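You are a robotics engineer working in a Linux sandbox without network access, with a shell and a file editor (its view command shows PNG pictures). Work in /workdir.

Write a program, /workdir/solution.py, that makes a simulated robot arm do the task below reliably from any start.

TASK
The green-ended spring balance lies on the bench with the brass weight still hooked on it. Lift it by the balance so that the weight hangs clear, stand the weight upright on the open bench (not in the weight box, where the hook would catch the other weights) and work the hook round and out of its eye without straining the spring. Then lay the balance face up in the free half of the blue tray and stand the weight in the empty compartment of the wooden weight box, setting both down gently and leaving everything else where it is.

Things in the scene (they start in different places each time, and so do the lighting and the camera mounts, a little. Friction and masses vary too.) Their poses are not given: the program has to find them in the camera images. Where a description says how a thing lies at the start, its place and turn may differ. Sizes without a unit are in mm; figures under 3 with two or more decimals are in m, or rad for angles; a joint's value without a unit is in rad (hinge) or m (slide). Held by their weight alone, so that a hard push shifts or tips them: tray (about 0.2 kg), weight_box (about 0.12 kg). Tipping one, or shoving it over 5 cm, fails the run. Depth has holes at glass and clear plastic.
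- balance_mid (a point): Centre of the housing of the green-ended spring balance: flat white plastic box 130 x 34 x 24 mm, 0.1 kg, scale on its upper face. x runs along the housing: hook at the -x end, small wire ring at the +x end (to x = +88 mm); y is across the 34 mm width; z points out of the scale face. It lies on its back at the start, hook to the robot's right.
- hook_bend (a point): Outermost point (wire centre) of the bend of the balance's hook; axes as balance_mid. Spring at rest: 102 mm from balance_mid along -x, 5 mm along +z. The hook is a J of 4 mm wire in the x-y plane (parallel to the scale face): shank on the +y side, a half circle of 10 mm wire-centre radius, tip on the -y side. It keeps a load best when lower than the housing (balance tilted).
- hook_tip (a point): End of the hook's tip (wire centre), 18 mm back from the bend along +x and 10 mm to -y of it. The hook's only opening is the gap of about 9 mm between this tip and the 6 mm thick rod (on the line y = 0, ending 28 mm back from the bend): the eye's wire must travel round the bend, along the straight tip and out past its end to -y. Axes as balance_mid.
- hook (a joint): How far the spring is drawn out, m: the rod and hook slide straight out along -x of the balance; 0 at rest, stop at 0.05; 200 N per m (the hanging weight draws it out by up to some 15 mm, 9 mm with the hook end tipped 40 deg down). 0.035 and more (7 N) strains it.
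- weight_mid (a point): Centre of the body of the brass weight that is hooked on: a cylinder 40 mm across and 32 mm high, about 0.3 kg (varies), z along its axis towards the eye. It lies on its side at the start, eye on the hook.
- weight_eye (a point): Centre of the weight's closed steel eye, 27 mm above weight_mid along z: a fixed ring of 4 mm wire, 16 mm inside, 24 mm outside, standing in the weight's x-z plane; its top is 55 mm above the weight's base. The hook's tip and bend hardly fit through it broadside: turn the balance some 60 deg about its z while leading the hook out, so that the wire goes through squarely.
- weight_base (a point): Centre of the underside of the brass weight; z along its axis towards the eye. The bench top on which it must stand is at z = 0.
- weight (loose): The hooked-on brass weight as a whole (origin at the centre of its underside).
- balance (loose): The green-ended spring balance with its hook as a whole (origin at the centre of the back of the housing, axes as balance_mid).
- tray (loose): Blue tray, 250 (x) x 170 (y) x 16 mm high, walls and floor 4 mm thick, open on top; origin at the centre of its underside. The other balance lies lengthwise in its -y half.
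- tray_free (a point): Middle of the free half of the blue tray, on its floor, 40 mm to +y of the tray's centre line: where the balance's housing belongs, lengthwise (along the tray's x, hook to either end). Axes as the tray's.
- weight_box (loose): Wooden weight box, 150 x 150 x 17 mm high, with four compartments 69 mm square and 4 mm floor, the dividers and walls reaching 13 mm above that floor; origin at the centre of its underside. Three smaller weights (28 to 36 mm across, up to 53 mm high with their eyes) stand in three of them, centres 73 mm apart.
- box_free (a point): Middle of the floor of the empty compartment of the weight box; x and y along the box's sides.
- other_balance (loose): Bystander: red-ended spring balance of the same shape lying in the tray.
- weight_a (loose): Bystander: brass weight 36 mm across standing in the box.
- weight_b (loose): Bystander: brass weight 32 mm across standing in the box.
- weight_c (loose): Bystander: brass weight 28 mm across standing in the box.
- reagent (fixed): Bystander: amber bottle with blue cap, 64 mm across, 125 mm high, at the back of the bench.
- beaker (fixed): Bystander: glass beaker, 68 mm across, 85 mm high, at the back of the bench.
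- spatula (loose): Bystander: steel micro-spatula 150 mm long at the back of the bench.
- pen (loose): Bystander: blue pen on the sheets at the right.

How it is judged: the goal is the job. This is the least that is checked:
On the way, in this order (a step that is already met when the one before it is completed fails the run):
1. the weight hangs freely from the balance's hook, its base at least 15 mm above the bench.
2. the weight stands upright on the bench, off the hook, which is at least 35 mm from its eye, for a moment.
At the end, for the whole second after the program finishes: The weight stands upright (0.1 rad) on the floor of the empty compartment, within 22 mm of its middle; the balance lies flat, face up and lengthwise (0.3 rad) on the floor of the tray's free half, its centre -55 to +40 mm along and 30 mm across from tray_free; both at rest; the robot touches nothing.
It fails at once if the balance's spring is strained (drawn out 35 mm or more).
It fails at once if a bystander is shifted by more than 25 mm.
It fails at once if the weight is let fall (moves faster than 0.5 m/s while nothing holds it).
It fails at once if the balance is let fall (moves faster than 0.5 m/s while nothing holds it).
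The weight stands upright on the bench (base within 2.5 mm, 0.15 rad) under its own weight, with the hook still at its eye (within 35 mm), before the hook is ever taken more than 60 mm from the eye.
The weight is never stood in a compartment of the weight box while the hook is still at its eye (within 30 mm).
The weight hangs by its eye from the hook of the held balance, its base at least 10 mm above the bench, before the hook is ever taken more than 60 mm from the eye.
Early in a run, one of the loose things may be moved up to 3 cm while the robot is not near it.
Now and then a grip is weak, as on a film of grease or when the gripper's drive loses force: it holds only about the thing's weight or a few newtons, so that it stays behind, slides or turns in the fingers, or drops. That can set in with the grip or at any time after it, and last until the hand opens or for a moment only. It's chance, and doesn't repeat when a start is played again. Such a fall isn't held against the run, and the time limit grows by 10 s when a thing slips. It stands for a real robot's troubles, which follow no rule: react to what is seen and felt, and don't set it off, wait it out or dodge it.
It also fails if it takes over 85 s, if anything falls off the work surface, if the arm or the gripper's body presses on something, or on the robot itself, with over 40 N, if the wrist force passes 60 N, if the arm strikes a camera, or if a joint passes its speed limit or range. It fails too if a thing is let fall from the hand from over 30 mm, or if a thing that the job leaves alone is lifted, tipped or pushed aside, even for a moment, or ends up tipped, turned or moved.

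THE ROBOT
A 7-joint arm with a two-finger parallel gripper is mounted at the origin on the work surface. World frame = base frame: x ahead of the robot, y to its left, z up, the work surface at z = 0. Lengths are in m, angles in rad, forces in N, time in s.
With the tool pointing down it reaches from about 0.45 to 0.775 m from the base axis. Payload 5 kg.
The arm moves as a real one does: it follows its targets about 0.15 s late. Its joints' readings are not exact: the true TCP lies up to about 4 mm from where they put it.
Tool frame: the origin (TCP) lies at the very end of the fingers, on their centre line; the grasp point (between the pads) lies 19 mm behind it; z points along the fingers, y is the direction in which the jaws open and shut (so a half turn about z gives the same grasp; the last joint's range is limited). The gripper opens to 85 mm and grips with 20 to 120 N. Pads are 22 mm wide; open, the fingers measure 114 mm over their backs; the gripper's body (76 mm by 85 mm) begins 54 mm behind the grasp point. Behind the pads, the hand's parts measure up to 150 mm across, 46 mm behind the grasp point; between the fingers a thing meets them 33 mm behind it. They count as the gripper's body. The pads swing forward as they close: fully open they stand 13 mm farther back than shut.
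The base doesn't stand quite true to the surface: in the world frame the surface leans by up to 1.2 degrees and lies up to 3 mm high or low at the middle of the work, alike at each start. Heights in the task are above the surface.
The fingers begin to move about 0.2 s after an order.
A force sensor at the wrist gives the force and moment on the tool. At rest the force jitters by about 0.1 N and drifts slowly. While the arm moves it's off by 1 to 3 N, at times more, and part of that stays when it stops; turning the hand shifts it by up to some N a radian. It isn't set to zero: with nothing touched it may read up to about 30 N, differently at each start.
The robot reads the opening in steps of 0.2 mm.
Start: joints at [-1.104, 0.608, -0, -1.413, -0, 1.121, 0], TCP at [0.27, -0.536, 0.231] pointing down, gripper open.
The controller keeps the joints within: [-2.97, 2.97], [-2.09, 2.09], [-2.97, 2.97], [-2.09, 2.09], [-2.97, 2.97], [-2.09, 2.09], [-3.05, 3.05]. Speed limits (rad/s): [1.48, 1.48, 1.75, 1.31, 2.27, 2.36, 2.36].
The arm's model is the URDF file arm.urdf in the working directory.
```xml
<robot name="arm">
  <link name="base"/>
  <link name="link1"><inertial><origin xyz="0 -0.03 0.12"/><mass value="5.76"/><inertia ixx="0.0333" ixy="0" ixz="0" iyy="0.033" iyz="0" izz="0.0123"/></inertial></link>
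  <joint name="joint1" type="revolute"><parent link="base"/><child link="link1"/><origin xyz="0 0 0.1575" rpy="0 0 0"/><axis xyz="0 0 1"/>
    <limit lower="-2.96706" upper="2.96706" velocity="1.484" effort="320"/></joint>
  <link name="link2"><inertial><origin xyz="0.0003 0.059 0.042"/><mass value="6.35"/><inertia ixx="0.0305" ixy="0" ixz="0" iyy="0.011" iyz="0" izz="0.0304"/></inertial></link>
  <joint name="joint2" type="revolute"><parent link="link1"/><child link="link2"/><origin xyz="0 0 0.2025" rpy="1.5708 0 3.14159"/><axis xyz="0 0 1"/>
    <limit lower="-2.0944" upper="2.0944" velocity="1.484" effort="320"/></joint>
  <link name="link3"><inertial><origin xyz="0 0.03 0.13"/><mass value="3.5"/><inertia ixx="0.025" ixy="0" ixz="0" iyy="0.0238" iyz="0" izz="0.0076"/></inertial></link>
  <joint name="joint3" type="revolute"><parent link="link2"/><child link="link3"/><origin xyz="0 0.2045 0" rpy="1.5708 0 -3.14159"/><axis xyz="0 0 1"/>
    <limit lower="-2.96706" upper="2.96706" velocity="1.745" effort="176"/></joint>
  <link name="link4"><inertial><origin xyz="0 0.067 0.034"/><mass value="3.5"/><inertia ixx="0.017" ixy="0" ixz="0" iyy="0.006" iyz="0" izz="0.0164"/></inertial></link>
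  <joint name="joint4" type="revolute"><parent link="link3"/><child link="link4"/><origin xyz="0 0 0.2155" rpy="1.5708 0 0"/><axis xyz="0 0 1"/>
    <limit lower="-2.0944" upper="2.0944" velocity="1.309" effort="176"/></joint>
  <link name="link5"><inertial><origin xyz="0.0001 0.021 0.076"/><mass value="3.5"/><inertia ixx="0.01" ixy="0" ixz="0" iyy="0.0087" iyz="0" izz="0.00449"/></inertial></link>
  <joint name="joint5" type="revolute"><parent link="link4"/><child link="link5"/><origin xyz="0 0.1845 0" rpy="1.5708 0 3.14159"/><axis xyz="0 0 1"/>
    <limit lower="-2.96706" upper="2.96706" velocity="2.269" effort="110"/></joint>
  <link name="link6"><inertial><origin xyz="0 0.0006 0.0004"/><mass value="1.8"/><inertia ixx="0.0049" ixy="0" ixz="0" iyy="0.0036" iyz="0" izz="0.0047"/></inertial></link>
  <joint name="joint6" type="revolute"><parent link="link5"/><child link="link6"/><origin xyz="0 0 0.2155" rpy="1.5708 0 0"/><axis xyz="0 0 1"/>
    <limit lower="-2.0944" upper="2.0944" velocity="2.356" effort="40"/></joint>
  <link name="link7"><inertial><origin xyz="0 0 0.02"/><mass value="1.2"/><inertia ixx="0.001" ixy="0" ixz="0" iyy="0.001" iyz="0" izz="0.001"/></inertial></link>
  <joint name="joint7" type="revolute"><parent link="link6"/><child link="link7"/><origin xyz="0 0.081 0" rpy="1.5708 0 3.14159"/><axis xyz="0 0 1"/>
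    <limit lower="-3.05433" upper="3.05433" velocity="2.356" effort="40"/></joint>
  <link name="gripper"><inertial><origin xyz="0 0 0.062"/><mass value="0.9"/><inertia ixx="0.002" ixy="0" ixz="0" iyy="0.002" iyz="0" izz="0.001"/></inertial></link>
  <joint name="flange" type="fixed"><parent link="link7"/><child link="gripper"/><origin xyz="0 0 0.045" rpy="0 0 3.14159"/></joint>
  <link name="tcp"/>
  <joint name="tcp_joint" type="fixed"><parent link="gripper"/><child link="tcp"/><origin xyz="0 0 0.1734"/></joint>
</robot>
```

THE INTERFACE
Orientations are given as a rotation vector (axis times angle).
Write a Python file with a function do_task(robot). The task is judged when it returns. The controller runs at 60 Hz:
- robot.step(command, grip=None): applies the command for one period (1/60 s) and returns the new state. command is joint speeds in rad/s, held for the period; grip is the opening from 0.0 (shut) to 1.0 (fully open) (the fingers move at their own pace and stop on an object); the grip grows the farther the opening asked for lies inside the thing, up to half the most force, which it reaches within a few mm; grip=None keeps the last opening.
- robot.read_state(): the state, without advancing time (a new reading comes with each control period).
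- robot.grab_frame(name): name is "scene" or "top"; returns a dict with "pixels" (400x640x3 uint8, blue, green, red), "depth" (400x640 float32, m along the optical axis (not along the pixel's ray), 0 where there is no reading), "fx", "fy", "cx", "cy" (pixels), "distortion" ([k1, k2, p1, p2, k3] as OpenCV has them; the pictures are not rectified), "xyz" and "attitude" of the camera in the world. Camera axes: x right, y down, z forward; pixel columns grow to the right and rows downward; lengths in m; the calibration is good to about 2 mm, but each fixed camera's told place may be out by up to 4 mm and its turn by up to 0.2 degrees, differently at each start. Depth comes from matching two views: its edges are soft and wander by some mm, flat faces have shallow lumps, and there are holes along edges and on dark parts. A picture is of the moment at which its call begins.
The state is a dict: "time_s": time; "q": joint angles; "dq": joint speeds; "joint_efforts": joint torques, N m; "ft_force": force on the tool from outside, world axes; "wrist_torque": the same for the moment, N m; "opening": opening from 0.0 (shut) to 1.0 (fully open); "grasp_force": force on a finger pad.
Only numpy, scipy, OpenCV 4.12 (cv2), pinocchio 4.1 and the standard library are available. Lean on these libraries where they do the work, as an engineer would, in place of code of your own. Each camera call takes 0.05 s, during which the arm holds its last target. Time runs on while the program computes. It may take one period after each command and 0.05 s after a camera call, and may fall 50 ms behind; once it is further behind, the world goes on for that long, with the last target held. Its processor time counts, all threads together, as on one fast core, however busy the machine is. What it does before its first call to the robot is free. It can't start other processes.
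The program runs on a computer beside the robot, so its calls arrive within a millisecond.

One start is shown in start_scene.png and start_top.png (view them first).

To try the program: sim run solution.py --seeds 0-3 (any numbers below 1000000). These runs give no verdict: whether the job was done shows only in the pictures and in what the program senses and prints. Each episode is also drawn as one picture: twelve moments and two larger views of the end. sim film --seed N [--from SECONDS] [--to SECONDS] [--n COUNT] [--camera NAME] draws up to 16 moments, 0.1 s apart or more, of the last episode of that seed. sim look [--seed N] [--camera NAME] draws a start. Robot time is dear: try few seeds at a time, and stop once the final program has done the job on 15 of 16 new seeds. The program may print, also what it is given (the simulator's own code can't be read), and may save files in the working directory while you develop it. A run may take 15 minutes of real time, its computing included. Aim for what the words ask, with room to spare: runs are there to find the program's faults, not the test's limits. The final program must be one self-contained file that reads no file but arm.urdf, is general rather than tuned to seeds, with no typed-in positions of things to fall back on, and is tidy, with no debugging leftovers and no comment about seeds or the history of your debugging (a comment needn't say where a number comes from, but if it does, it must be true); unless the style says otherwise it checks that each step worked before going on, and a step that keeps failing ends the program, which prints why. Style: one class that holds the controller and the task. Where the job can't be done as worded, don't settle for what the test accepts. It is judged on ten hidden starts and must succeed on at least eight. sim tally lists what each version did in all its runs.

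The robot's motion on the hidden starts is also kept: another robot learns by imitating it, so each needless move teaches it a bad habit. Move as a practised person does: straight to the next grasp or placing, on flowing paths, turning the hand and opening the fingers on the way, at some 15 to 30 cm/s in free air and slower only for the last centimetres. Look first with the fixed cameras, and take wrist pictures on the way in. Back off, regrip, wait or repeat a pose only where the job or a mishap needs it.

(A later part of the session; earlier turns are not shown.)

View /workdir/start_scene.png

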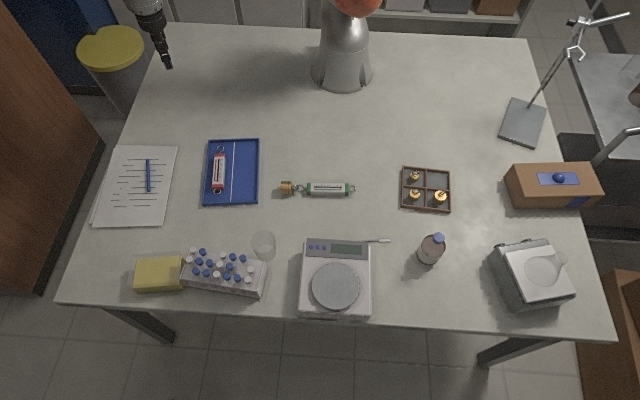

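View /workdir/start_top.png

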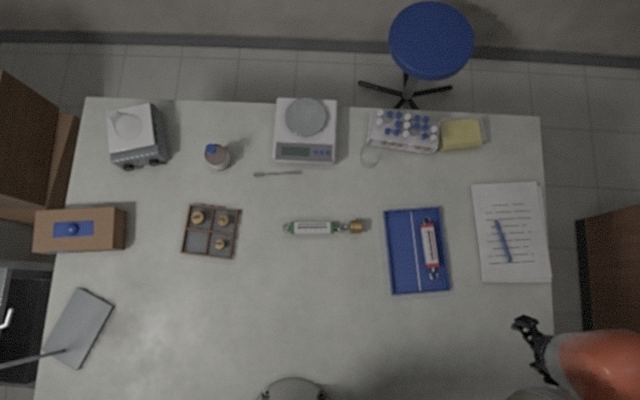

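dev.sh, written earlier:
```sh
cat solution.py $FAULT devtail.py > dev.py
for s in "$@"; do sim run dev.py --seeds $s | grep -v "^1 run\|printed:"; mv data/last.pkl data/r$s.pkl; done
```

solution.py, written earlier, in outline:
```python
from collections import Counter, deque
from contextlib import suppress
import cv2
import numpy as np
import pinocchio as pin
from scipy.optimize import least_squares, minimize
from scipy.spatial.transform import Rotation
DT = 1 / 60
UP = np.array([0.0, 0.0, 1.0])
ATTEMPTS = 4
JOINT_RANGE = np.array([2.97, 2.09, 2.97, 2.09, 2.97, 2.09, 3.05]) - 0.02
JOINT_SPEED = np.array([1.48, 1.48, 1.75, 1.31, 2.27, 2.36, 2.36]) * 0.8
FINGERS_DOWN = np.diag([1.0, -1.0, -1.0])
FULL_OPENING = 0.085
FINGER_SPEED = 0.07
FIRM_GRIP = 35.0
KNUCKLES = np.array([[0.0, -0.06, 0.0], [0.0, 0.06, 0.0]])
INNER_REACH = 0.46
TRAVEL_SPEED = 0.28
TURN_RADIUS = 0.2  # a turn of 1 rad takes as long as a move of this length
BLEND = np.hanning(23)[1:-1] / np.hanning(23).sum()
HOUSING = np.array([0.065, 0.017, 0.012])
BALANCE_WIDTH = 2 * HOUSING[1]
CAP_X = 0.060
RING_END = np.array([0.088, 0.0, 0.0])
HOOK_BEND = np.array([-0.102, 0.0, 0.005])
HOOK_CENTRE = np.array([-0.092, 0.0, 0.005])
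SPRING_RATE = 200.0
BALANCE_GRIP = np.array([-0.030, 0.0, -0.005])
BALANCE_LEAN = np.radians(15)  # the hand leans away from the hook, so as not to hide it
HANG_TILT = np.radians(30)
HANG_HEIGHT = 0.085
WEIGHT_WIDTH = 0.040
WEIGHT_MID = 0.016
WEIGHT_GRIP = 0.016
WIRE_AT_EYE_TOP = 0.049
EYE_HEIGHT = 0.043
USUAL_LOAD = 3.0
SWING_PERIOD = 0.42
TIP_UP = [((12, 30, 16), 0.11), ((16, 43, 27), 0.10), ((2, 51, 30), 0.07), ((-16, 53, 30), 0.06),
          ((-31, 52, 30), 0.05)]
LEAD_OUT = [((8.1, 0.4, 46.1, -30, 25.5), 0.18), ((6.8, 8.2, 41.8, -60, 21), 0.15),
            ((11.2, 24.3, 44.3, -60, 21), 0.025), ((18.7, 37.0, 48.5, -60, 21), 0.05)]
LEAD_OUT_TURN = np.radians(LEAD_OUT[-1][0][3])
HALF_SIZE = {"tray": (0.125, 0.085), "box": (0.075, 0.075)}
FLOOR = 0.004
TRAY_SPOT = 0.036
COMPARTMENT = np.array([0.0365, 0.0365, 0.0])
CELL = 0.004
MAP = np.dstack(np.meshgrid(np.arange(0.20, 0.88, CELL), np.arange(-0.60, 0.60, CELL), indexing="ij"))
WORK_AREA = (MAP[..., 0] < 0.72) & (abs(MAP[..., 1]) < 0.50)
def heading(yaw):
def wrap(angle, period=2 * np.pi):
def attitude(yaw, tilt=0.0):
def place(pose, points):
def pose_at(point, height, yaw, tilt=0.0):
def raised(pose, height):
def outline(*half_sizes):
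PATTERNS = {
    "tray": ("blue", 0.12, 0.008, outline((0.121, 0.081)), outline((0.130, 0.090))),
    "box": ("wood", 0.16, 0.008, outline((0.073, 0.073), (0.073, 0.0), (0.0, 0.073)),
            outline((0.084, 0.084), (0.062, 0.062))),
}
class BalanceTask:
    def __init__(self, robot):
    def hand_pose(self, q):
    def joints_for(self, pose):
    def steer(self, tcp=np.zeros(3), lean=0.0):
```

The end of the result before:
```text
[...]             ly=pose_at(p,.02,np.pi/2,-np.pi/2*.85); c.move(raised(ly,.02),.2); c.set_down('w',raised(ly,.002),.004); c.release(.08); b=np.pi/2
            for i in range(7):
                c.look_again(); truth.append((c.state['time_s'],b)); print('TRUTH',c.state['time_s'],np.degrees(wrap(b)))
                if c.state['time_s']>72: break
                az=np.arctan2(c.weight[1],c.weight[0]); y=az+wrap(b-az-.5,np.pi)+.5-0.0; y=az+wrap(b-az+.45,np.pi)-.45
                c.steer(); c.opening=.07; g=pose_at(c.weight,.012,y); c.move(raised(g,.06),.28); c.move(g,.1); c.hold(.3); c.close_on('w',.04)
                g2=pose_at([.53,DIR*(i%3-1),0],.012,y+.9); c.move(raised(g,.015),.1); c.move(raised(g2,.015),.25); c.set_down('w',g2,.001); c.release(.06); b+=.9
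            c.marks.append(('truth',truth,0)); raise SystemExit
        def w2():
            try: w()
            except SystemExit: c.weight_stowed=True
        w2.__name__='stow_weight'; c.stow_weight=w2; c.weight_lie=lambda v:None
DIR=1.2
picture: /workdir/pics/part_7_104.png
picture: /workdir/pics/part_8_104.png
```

```bash
cd /workdir && cat devtail.py; python3 -c "
import cv2
for n in ('part_7_104','part_8_104'):
    im=cv2.imread(f'pics/{n}.png'); print(im.shape)
im=cv2.imread('pics/part_6_104.png')
t=[im[r*225+70:r*225+130,c*300+145:c*300+215] for r in range(2) for c in range(4)]
import numpy as np
o=np.vstack([np.hstack(t[:4]),np.hstack(t[4:])]); cv2.imwrite('pics/z.png',cv2.resize(o,None,fx=5,fy=5,interpolation=cv2.INTER_CUBIC))
"
```

View /workdir/pics/part_7_104.png

View /workdir/pics/z.png

```text

import pickle,os,time as _t
np.set_printoptions(suppress=True,precision=1,linewidth=200)
_S=np.array([1e3,1e3,1e3,57.3,57.3])
class Dev(BalanceTask):
    log=[];shots=[];marks=[]
    def step(s,h):
        BalanceTask.step(s,h); st=s.state
        s.log.append(np.r_[st['time_s'],st['q'],st['ft_force'],st['wrist_torque'],st['opening'],st['grasp_force']])
    def view(s,n):
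        g=s.robot.grab_frame; s.last=None
        class P:
            def grab_frame(_,n): s.last=g(n); return s.last
        r=s.robot; s.robot=P(); v=BalanceTask.view(s,n); s.robot=r
        s.shots.append((n,s.state['time_s'],s.state['q'],s.last)); return v
def _wrap(n):
    f=getattr(BalanceTask,n)
    def g(s,*a,**k):
        t=s.state['time_s']
        try: r=f(s,*a,**k)
        except RuntimeError as e: print('  %.1f-%.1f'%(t,s.state['time_s']),n,'!!',e); raise
        s.marks.append((n,t,s.state['time_s']))
        x=r*_S[:len(r)] if isinstance(r,np.ndarray) else r
        if n=='descend': x=(r,s.carried_pose()*_S)
        if n=='survey': x=(s.balance*_S,[p*_S for p in s.containers.values()])
        if n=='take_stock': x=(s.balance*_S,s.weight*1e3,(s.weight-place(s.containers['box'],COMPARTMENT))*1e3)
        if n=='find_weight': x=s.weight*1e3
        if n=='find_container': x=(a[1],s.containers[a[1]]*_S)
        if n not in QUIET: print('  %.1f-%.1f'%(t,s.state['time_s']),n,str(x).replace('array',''))
        return r
    setattr(Dev,n,g)
QUIET=()
for _n in 'survey pick_up_balance choose_site raise_weight carry_weight take_stock put_balance_back stand_weight lead_hook_out stow_balance stow_weight descend balance_has_slipped find_weight find_container put_down weight_is_upright toppled_bearing right_weight'.split():
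    if hasattr(BalanceTask,_n): _wrap(_n)
def do_task(robot):
    c=Dev(robot)
    if 'FAULT' in globals(): FAULT(c)
    try: c.run()
    except RuntimeError as e: print('Stopped:',e)
    finally:
        end=[f for n,t,q,f in c.shots[-2:]]
        pickle.dump(dict(log=np.array(c.log),shots=c.shots,marks=c.marks,bench=c.bench.homogeneous,end=end,cont=c.containers),open('data/last.pkl','wb'))

def _ci(s,v,pose,e,reach):
    c=BalanceTask.cap_in_hand(s,v,pose,e,reach)
    print('      cap',e,c and ((s.cap_offset(v,pose,e,c[0])@attitude(*pose[3:])*1e3).round(1).tolist(),round((place(pose,[e*CAP_X,0,.008])-c[1])@c[0]*1e3,1).item())); return c
Dev.cap_in_hand=_ci
QUIET=('find_container','balance_has_slipped','choose_site','raise_weight','carry_weight','pick_up_balance','stow_balance','stow_weight')
QUIET+=('find_weight','toppled_bearing')
QUIET=tuple(q for q in QUIET if q!='toppled_bearing')

def _fc(s,v,n):
    k=s.containers.get(n); BalanceTask.find_container(s,v,n)
    if k is not None and np.linalg.norm((k-s.containers[n])[:2])>.007: print('  MOVED',n,s.state['time_s'],(s.containers[n]-k)*_S)
Dev.find_container=_fc
(900, 1200, 3)
(450, 1200, 3)
```

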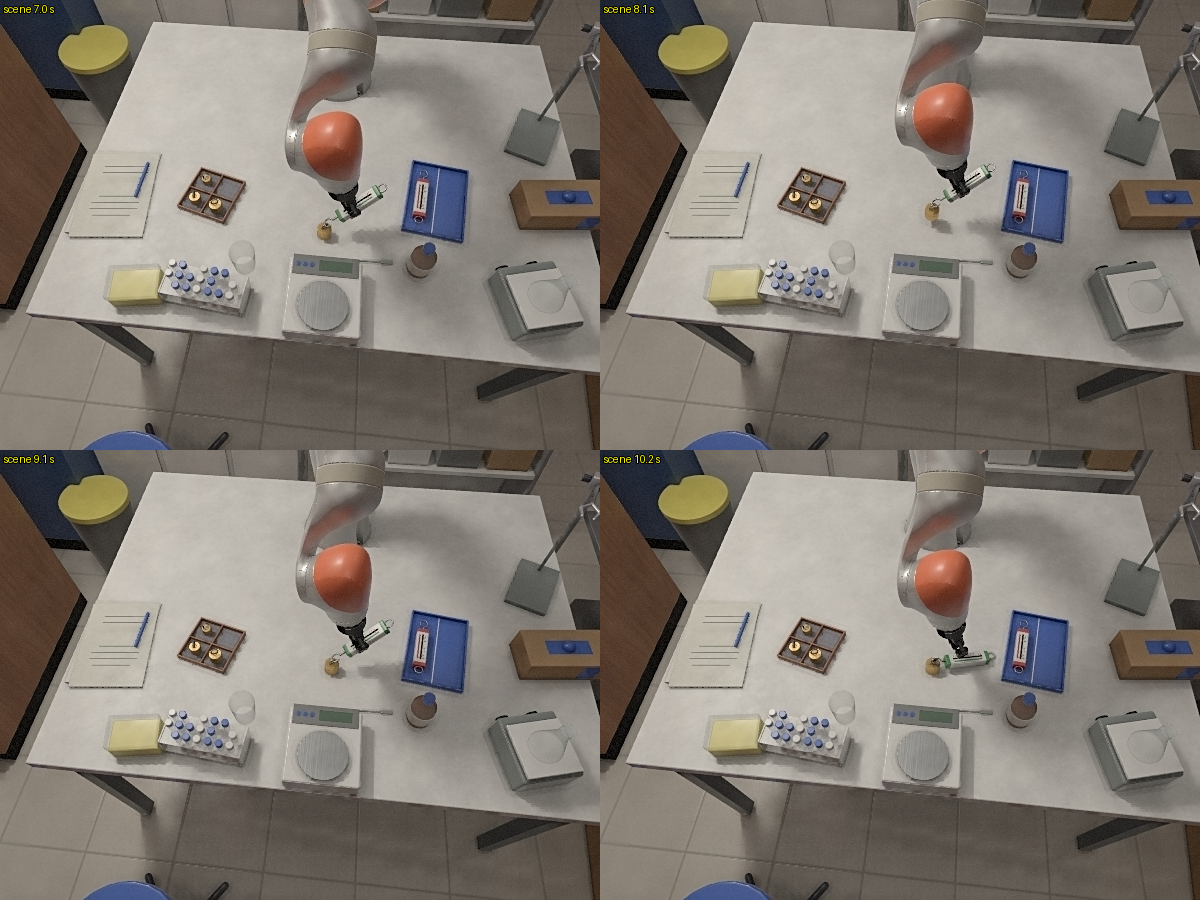

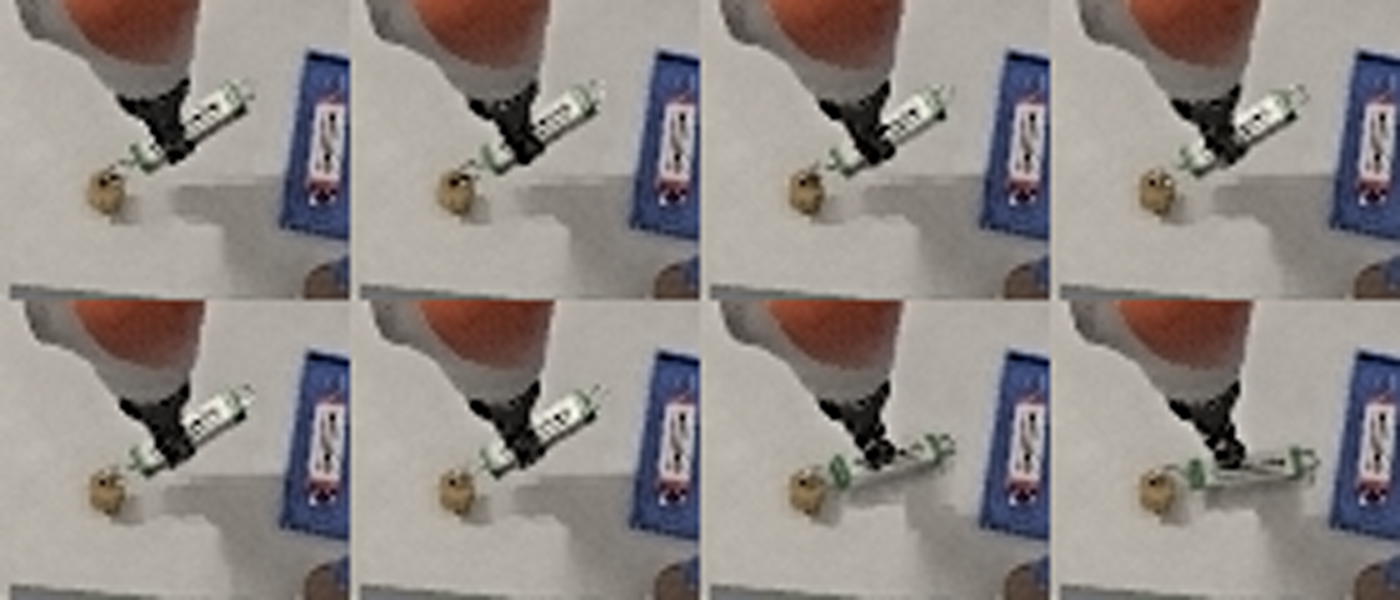

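```bash
cd /workdir && cp solution.py data/v26.py && bash dev.sh 104 115
```

```text
seed 104: ran (33.58 s, 0.27 s of it while the program computed)
  peaks (forces smoothed over 0.04 s; joint_speed as a share of its limit): {'wrist_N': 12.8, 'joint_speed': 0.71}
      0.0-0.0 survey (([578. , 122.1,  12. , 118.6,   0. ]), [([496.1, 318.3,   0. ,  -8.5,   0. ]), ([ 544.9, -340.4,    0. ,   73.8,    0. ])])
      3.7-4.2 descend (False, ([578. , 122.1,  12. , 118.6,   0. ]))
          cap -1 ([-0.8, -2.0, -1.2], 0.4)
          cap 1 ([3.4, 12.3, 6.2], -8.0)
      7.1-8.0 carry_weight !! the balance slipped in the fingers
    Mishap: the balance slipped in the fingers.
      8.1-9.6 descend (True, ([595.2,  16.8,  49.6, 118.6,  19. ]))
      8.0-9.6 put_balance_back None
      11.3-11.3 take_stock (([561.7, 118.2,  18.1, 105.6,  -7.2]), ([592.5,  21.3,  16. ]), ([ 70.5, 315.5,  16. ]))
      12.7-13.3 descend (False, ([561.7, 118.2,  18.1, 105.6,  -7.2]))
          cap -1 ([-0.5, -0.6, -0.5], 0.8)
          cap 1 ([3.3, 3.8, 1.9], -2.0)
          cap 1 ([2.7, 4.4, 2.2], 1.0)
      16.7-18.9 stand_weight [591.7  24.9   0.8 105.6   0. ]
      18.9-21.8 lead_hook_out True
          cap 1 ([3.6, 1.6, -1.9], 1.2)
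          cap 1 ([1.8, 0.9, -1.0], -1.7)
      23.1-24.4 descend (True, ([513.4, 354.1,  15.7,  -8.5,  -0. ]))
      27.0-27.5 descend (False, ([592.4,  24.3,   0. ,  29.1,   0. ]))
      29.6-30.9 descend (True, ([ 522.8, -294.3,    4.9,   29.1,   -0. ]))
      32.1-32.1 toppled_bearing None
      32.1-32.1 take_stock (([512.9, 353.8,  16. ,  -9.8,   1.6]), ([ 523.6, -293.9,   20. ]), ([ 1. ,  2.1, 20. ]))
    Done: the balance lies in the tray and the weight stands in the box.
seed 104 drawn, picture: /workdir/pics/film_68_104.png
seed 115: ran (25.37 s, 0.23 s of it while the program computed)
  peaks (forces smoothed over 0.04 s; joint_speed as a share of its limit): {'wrist_N': 14.66, 'joint_speed': 0.43}
      0.0-0.0 survey (([553.1,  74.8,  12. , 106.8,   0. ]), [([ 502.7, -358.9,    0. ,    7.3,    0. ]), ([439.2, 270.5,   0. ,  74.5,   0. ])])
      3.5-4.1 descend (False, ([553.1,  74.8,  12. , 106.8,   0. ]))
          cap -1 ([-1.1, 2.1, 1.0], -0.0)
          cap 1 ([1.0, -2.1, -1.6], 0.7)
          cap 1 ([0.2, -1.9, -1.3], -1.1)
      7.8-10.3 stand_weight [568.9 -59.1  -1.6 106.8   0. ]
      10.3-13.2 lead_hook_out True
          cap 1 ([1.8, 2.2, -0.2], 0.2)
          cap 1 ([-0.6, 1.9, 0.1], -1.0)
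      14.8-16.0 descend (True, ([ 504.8, -322.4,   16.2,    7.1,   -0. ]))
      18.3-18.8 descend (False, ([568.6, -58. ,   0. ,  29.5,   0. ]))
      21.6-22.8 descend (True, ([411.5, 314.5,   6. ,  29.5,  -0. ]))
      24.0-24.0 toppled_bearing None
      24.0-24.0 take_stock (([ 506. , -325.8,   16. ,    8.3,    1.1]), ([416. , 307.8,  20. ]), ([ 3.7, -9.2, 20. ]))
    Done: the balance lies in the tray and the weight stands in the box.
seed 115 drawn, picture: /workdir/pics/film_69_115.png
```

```bash
cd /workdir && cat > /tmp/a.py <<'E'
import pickle,sys,numpy as np,cv2
sys.path.insert(0,'.')
import solution as S
np.set_printoptions(suppress=True,precision=4,linewidth=200)
d=pickle.load(open('data/r104.pkl','rb'))
class R:
    i=0
    def read_state(s): return dict(q=d['shots'][0][2])
    def grab_frame(s,n): return s.f if hasattr(s,'f') else [x[3] for x in d['shots'] if x[0]==n][0]
r=R(); c=S.BalanceTask(r)
tiles=[]
for n,t,q,f in d['shots']:
    if n=='scene' and 4<t<19:
        r.f=f; v=c.view(n); caps=c.green_caps(v)
        print(round(t,1),[(np.round(p*1e3).tolist(),round(float(s),3)) for _,p,s in caps if abs(p[1]-.1)<.15])
        a=f['pixels'][160:250,330:440]; g=np.clip(v['green'][160:250,330:440]*3000,0,255).astype(np.uint8)
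        tiles.append(np.vstack([a,cv2.cvtColor(g,cv2.COLOR_GRAY2BGR)]))
cv2.imwrite('pics/z.png',cv2.resize(np.hstack([tiles[1],tiles[-2],tiles[-1]]),None,fx=5,fy=5,interpolation=cv2.INTER_NEAREST))
L=d['log']; m=(L[:,0]>8)&(L[:,0]<10.3); print(L[m][::4][:,[0,8,9,10,14,15]])
E
python3 /tmp/a.py
```

View /workdir/pics/z.png

```text
4.9 [([552.0, 175.0, 17.0], 0.073), ([610.0, 69.0, 20.0], 0.093)]
8.0 [([541.0, 151.0, 154.0], 0.09), ([582.0, 50.0, 104.0], 0.056)]
11.3 [([549.0, 176.0, 17.0], 0.073), ([582.0, 60.0, 33.0], 0.091)]
12.2 [([549.0, 176.0, 18.0], 0.073), ([582.0, 60.0, 33.0], 0.092)]
13.9 [([548.0, 175.0, 18.0], 0.067), ([581.0, 60.0, 32.0], 0.093)]
16.7 [([556.0, 173.0, 162.0], 0.085), ([581.0, 69.0, 106.0], 0.053)]
18.8 [([562.0, 157.0, 128.0], 0.095), ([585.0, 53.0, 69.0], 0.056)]
[[  8.05    -0.3308  -9.9408   8.3385   0.3832  59.6464]
 [  8.1167  -0.1208  -9.7946   8.091    0.3832  59.6455]
 [  8.1833   0.4834 -10.4542   8.3235   0.3832  59.6423]
 [  8.25     0.1497 -10.0984   8.6359   0.3832  59.6413]
 [  8.3167   0.2671 -10.135    8.2374   0.3832  59.6409]
 [  8.3833  -0.0132 -10.2324   8.4319   0.3832  59.6412]
 [  8.45     0.1537 -10.5236   8.0104   0.3832  59.6417]
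 [  8.5167   0.1673 -10.2321   8.1279   0.3832  59.6421]
 [  8.5833   0.2195 -10.353    8.4032   0.3832  59.6418]
 [  8.65     0.465   -9.8888   8.3369   0.3832  59.6414]
 [  8.7167   0.1615 -10.1014   8.2546   0.3832  59.6415]
 [  8.7833   0.1312 -10.2346   8.1845   0.3832  59.6408]
 [  8.85     0.0279 -10.4801   7.942    0.3832  59.6416]
 [  8.9167   0.439  -10.2173   8.0707   0.3832  59.6422]
 [  8.9833   0.2161  -9.7651   8.2676   0.3832  59.642 ]
 [  9.05     0.743  -10.3098   8.1821   0.3832  59.6416]
 [  9.1167   0.0882 -10.2682   8.5765   0.3832  59.6415]
 [  9.1833   0.7889 -10.9172  10.3618   0.3832  59.706 ]
 [  9.25     1.019  -10.2482  10.9008   0.3832  59.7763]
 [  9.3167   0.3344  -9.8403  11.2823   0.3832  59.7838]
 [  9.3833   0.4367 -10.0059  10.5641   0.3832  59.7838]
 [  9.45     0.5784  -9.8788  10.7445   0.3832  59.7844]
 [  9.5167   0.8225 -11.4958  12.9217   0.3832  60.1053]
 [  9.5833   1.0567 -11.5079  18.1367   0.3832  60.7111]
 [  9.65     1.6812 -11.8723  19.1996   0.3832  61.0336]
 [  9.7167   1.3544 -11.9316  16.3628   0.3832  60.6075]
 [  9.7833   1.2984 -10.793   13.4342   0.3832  60.2276]
 [  9.85     0.8444 -10.2189  11.5129   0.4192   0.    ]
 [  9.9167   0.5843 -10.4273  11.6149   0.4761   0.    ]
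 [  9.9833   0.4002 -10.3952  11.7148   0.5217   0.    ]
 [ 10.05     0.3382 -10.3646  11.5021   0.5236   0.    ]
 [ 10.1167   0.2467 -10.3637  11.5652   0.5236   0.    ]
 [ 10.1833   0.501   -9.8244  11.0219   0.5236   0.    ]
 [ 10.25     0.445   -9.9737  11.1343   0.5236   0.    ]]
```

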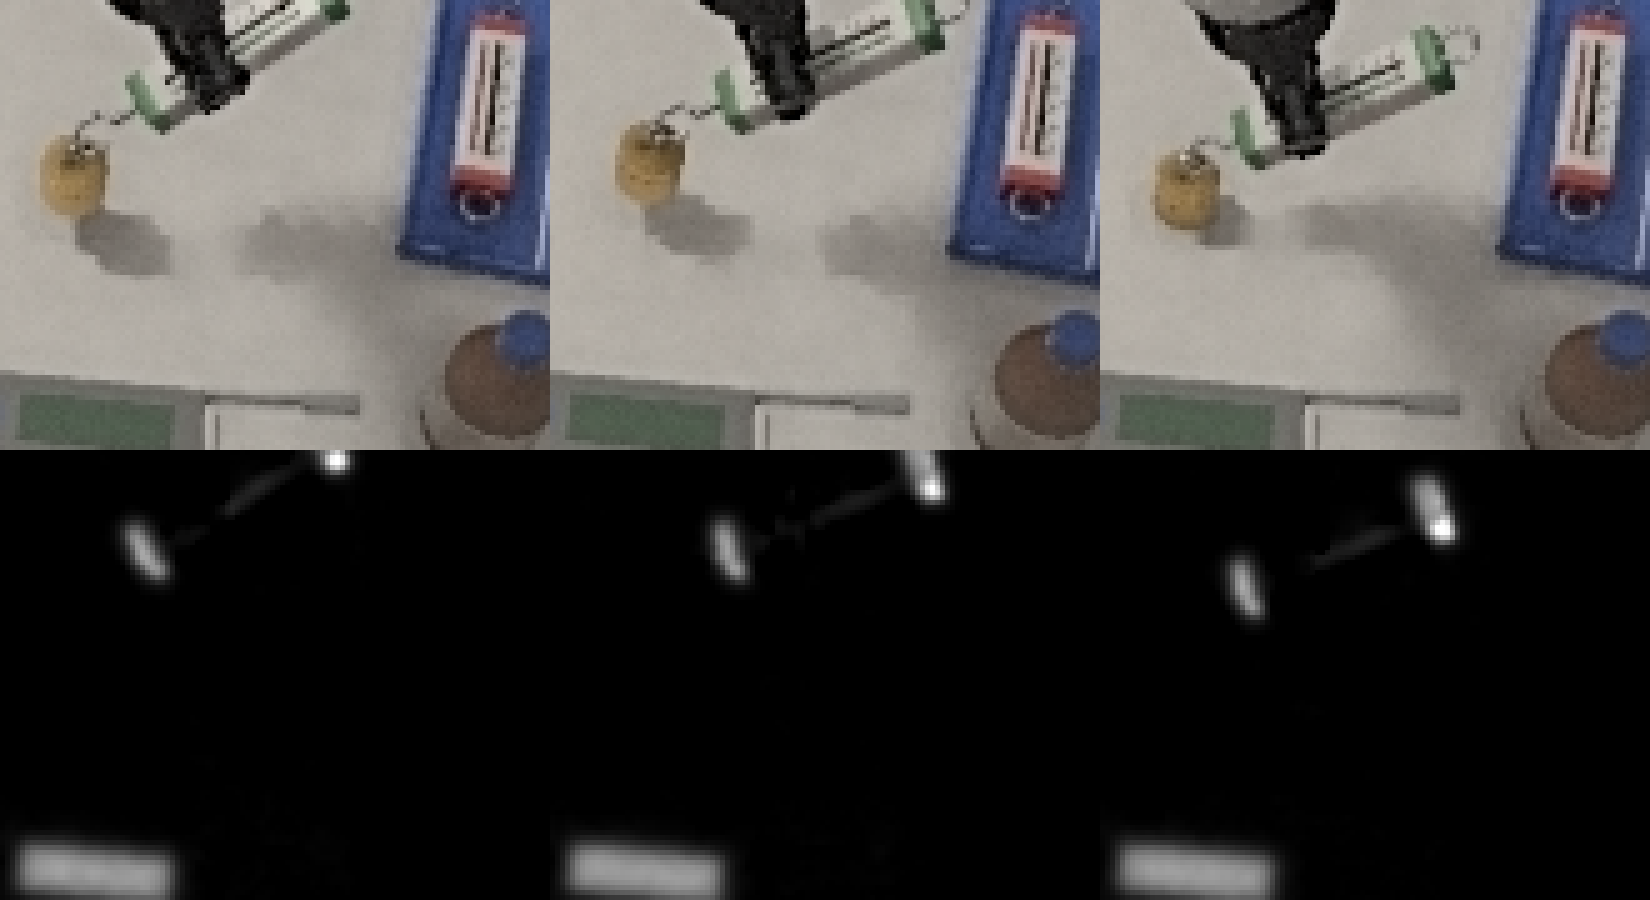

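```bash
cd /workdir && sed -i 's/160:250/135:225/g' /tmp/a.py && python3 /tmp/a.py >/dev/null; ls data | head -80; sed -n 312,326p solution.py
```

View /workdir/pics/z.png

```text
col10.pkl
col6.pkl
e.pkl
f0_1306.pkl
f1_1313.pkl
f2_1665.pkl
f3_2017.pkl
f4_2369.pkl
f5_2721.pkl
f6_3073.pkl
f7_3425.pkl
lying0.pkl
r0.pkl
r1.pkl
r10.pkl
r104.pkl
r11.pkl
r115.pkl
r12.pkl
r13.pkl
r2.pkl
r20.pkl
r21.pkl
r22.pkl
r23.pkl
r24.pkl
r25.pkl
r3.pkl
r4.pkl
r5.pkl
r6.pkl
r7.pkl
r8.pkl
r9.pkl
v26.py
                plane = np.linalg.lstsq(terms, points[:, 2], rcond=None)[0]
                error = points[:, 2] - terms @ plane
                points = points[abs(error) < 2.2 * error.std()]
            planes.append(plane)
            mount = frame_of(plane).actInv(mount)
            self.cameras[name] = dict(name=name, matrix=matrix, distortion=distortion, axes=mount.rotation.copy(),
                                      origin=mount.translation.copy(),
                                      rays=(rays @ mount.rotation.T).astype(np.float32))
        return frame_of(np.average(planes, axis=0, weights=[2, 1]))

    def view(self, name):
        """Take a picture and split it into colour strengths relative to the grey of the bench."""
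        frame = self.robot.grab_frame(name)
        colour = frame["pixels"].astype(np.float32)
        colour /= np.median(colour[130:270:4, 160:480:4].reshape(-1, 3), axis=0)
```

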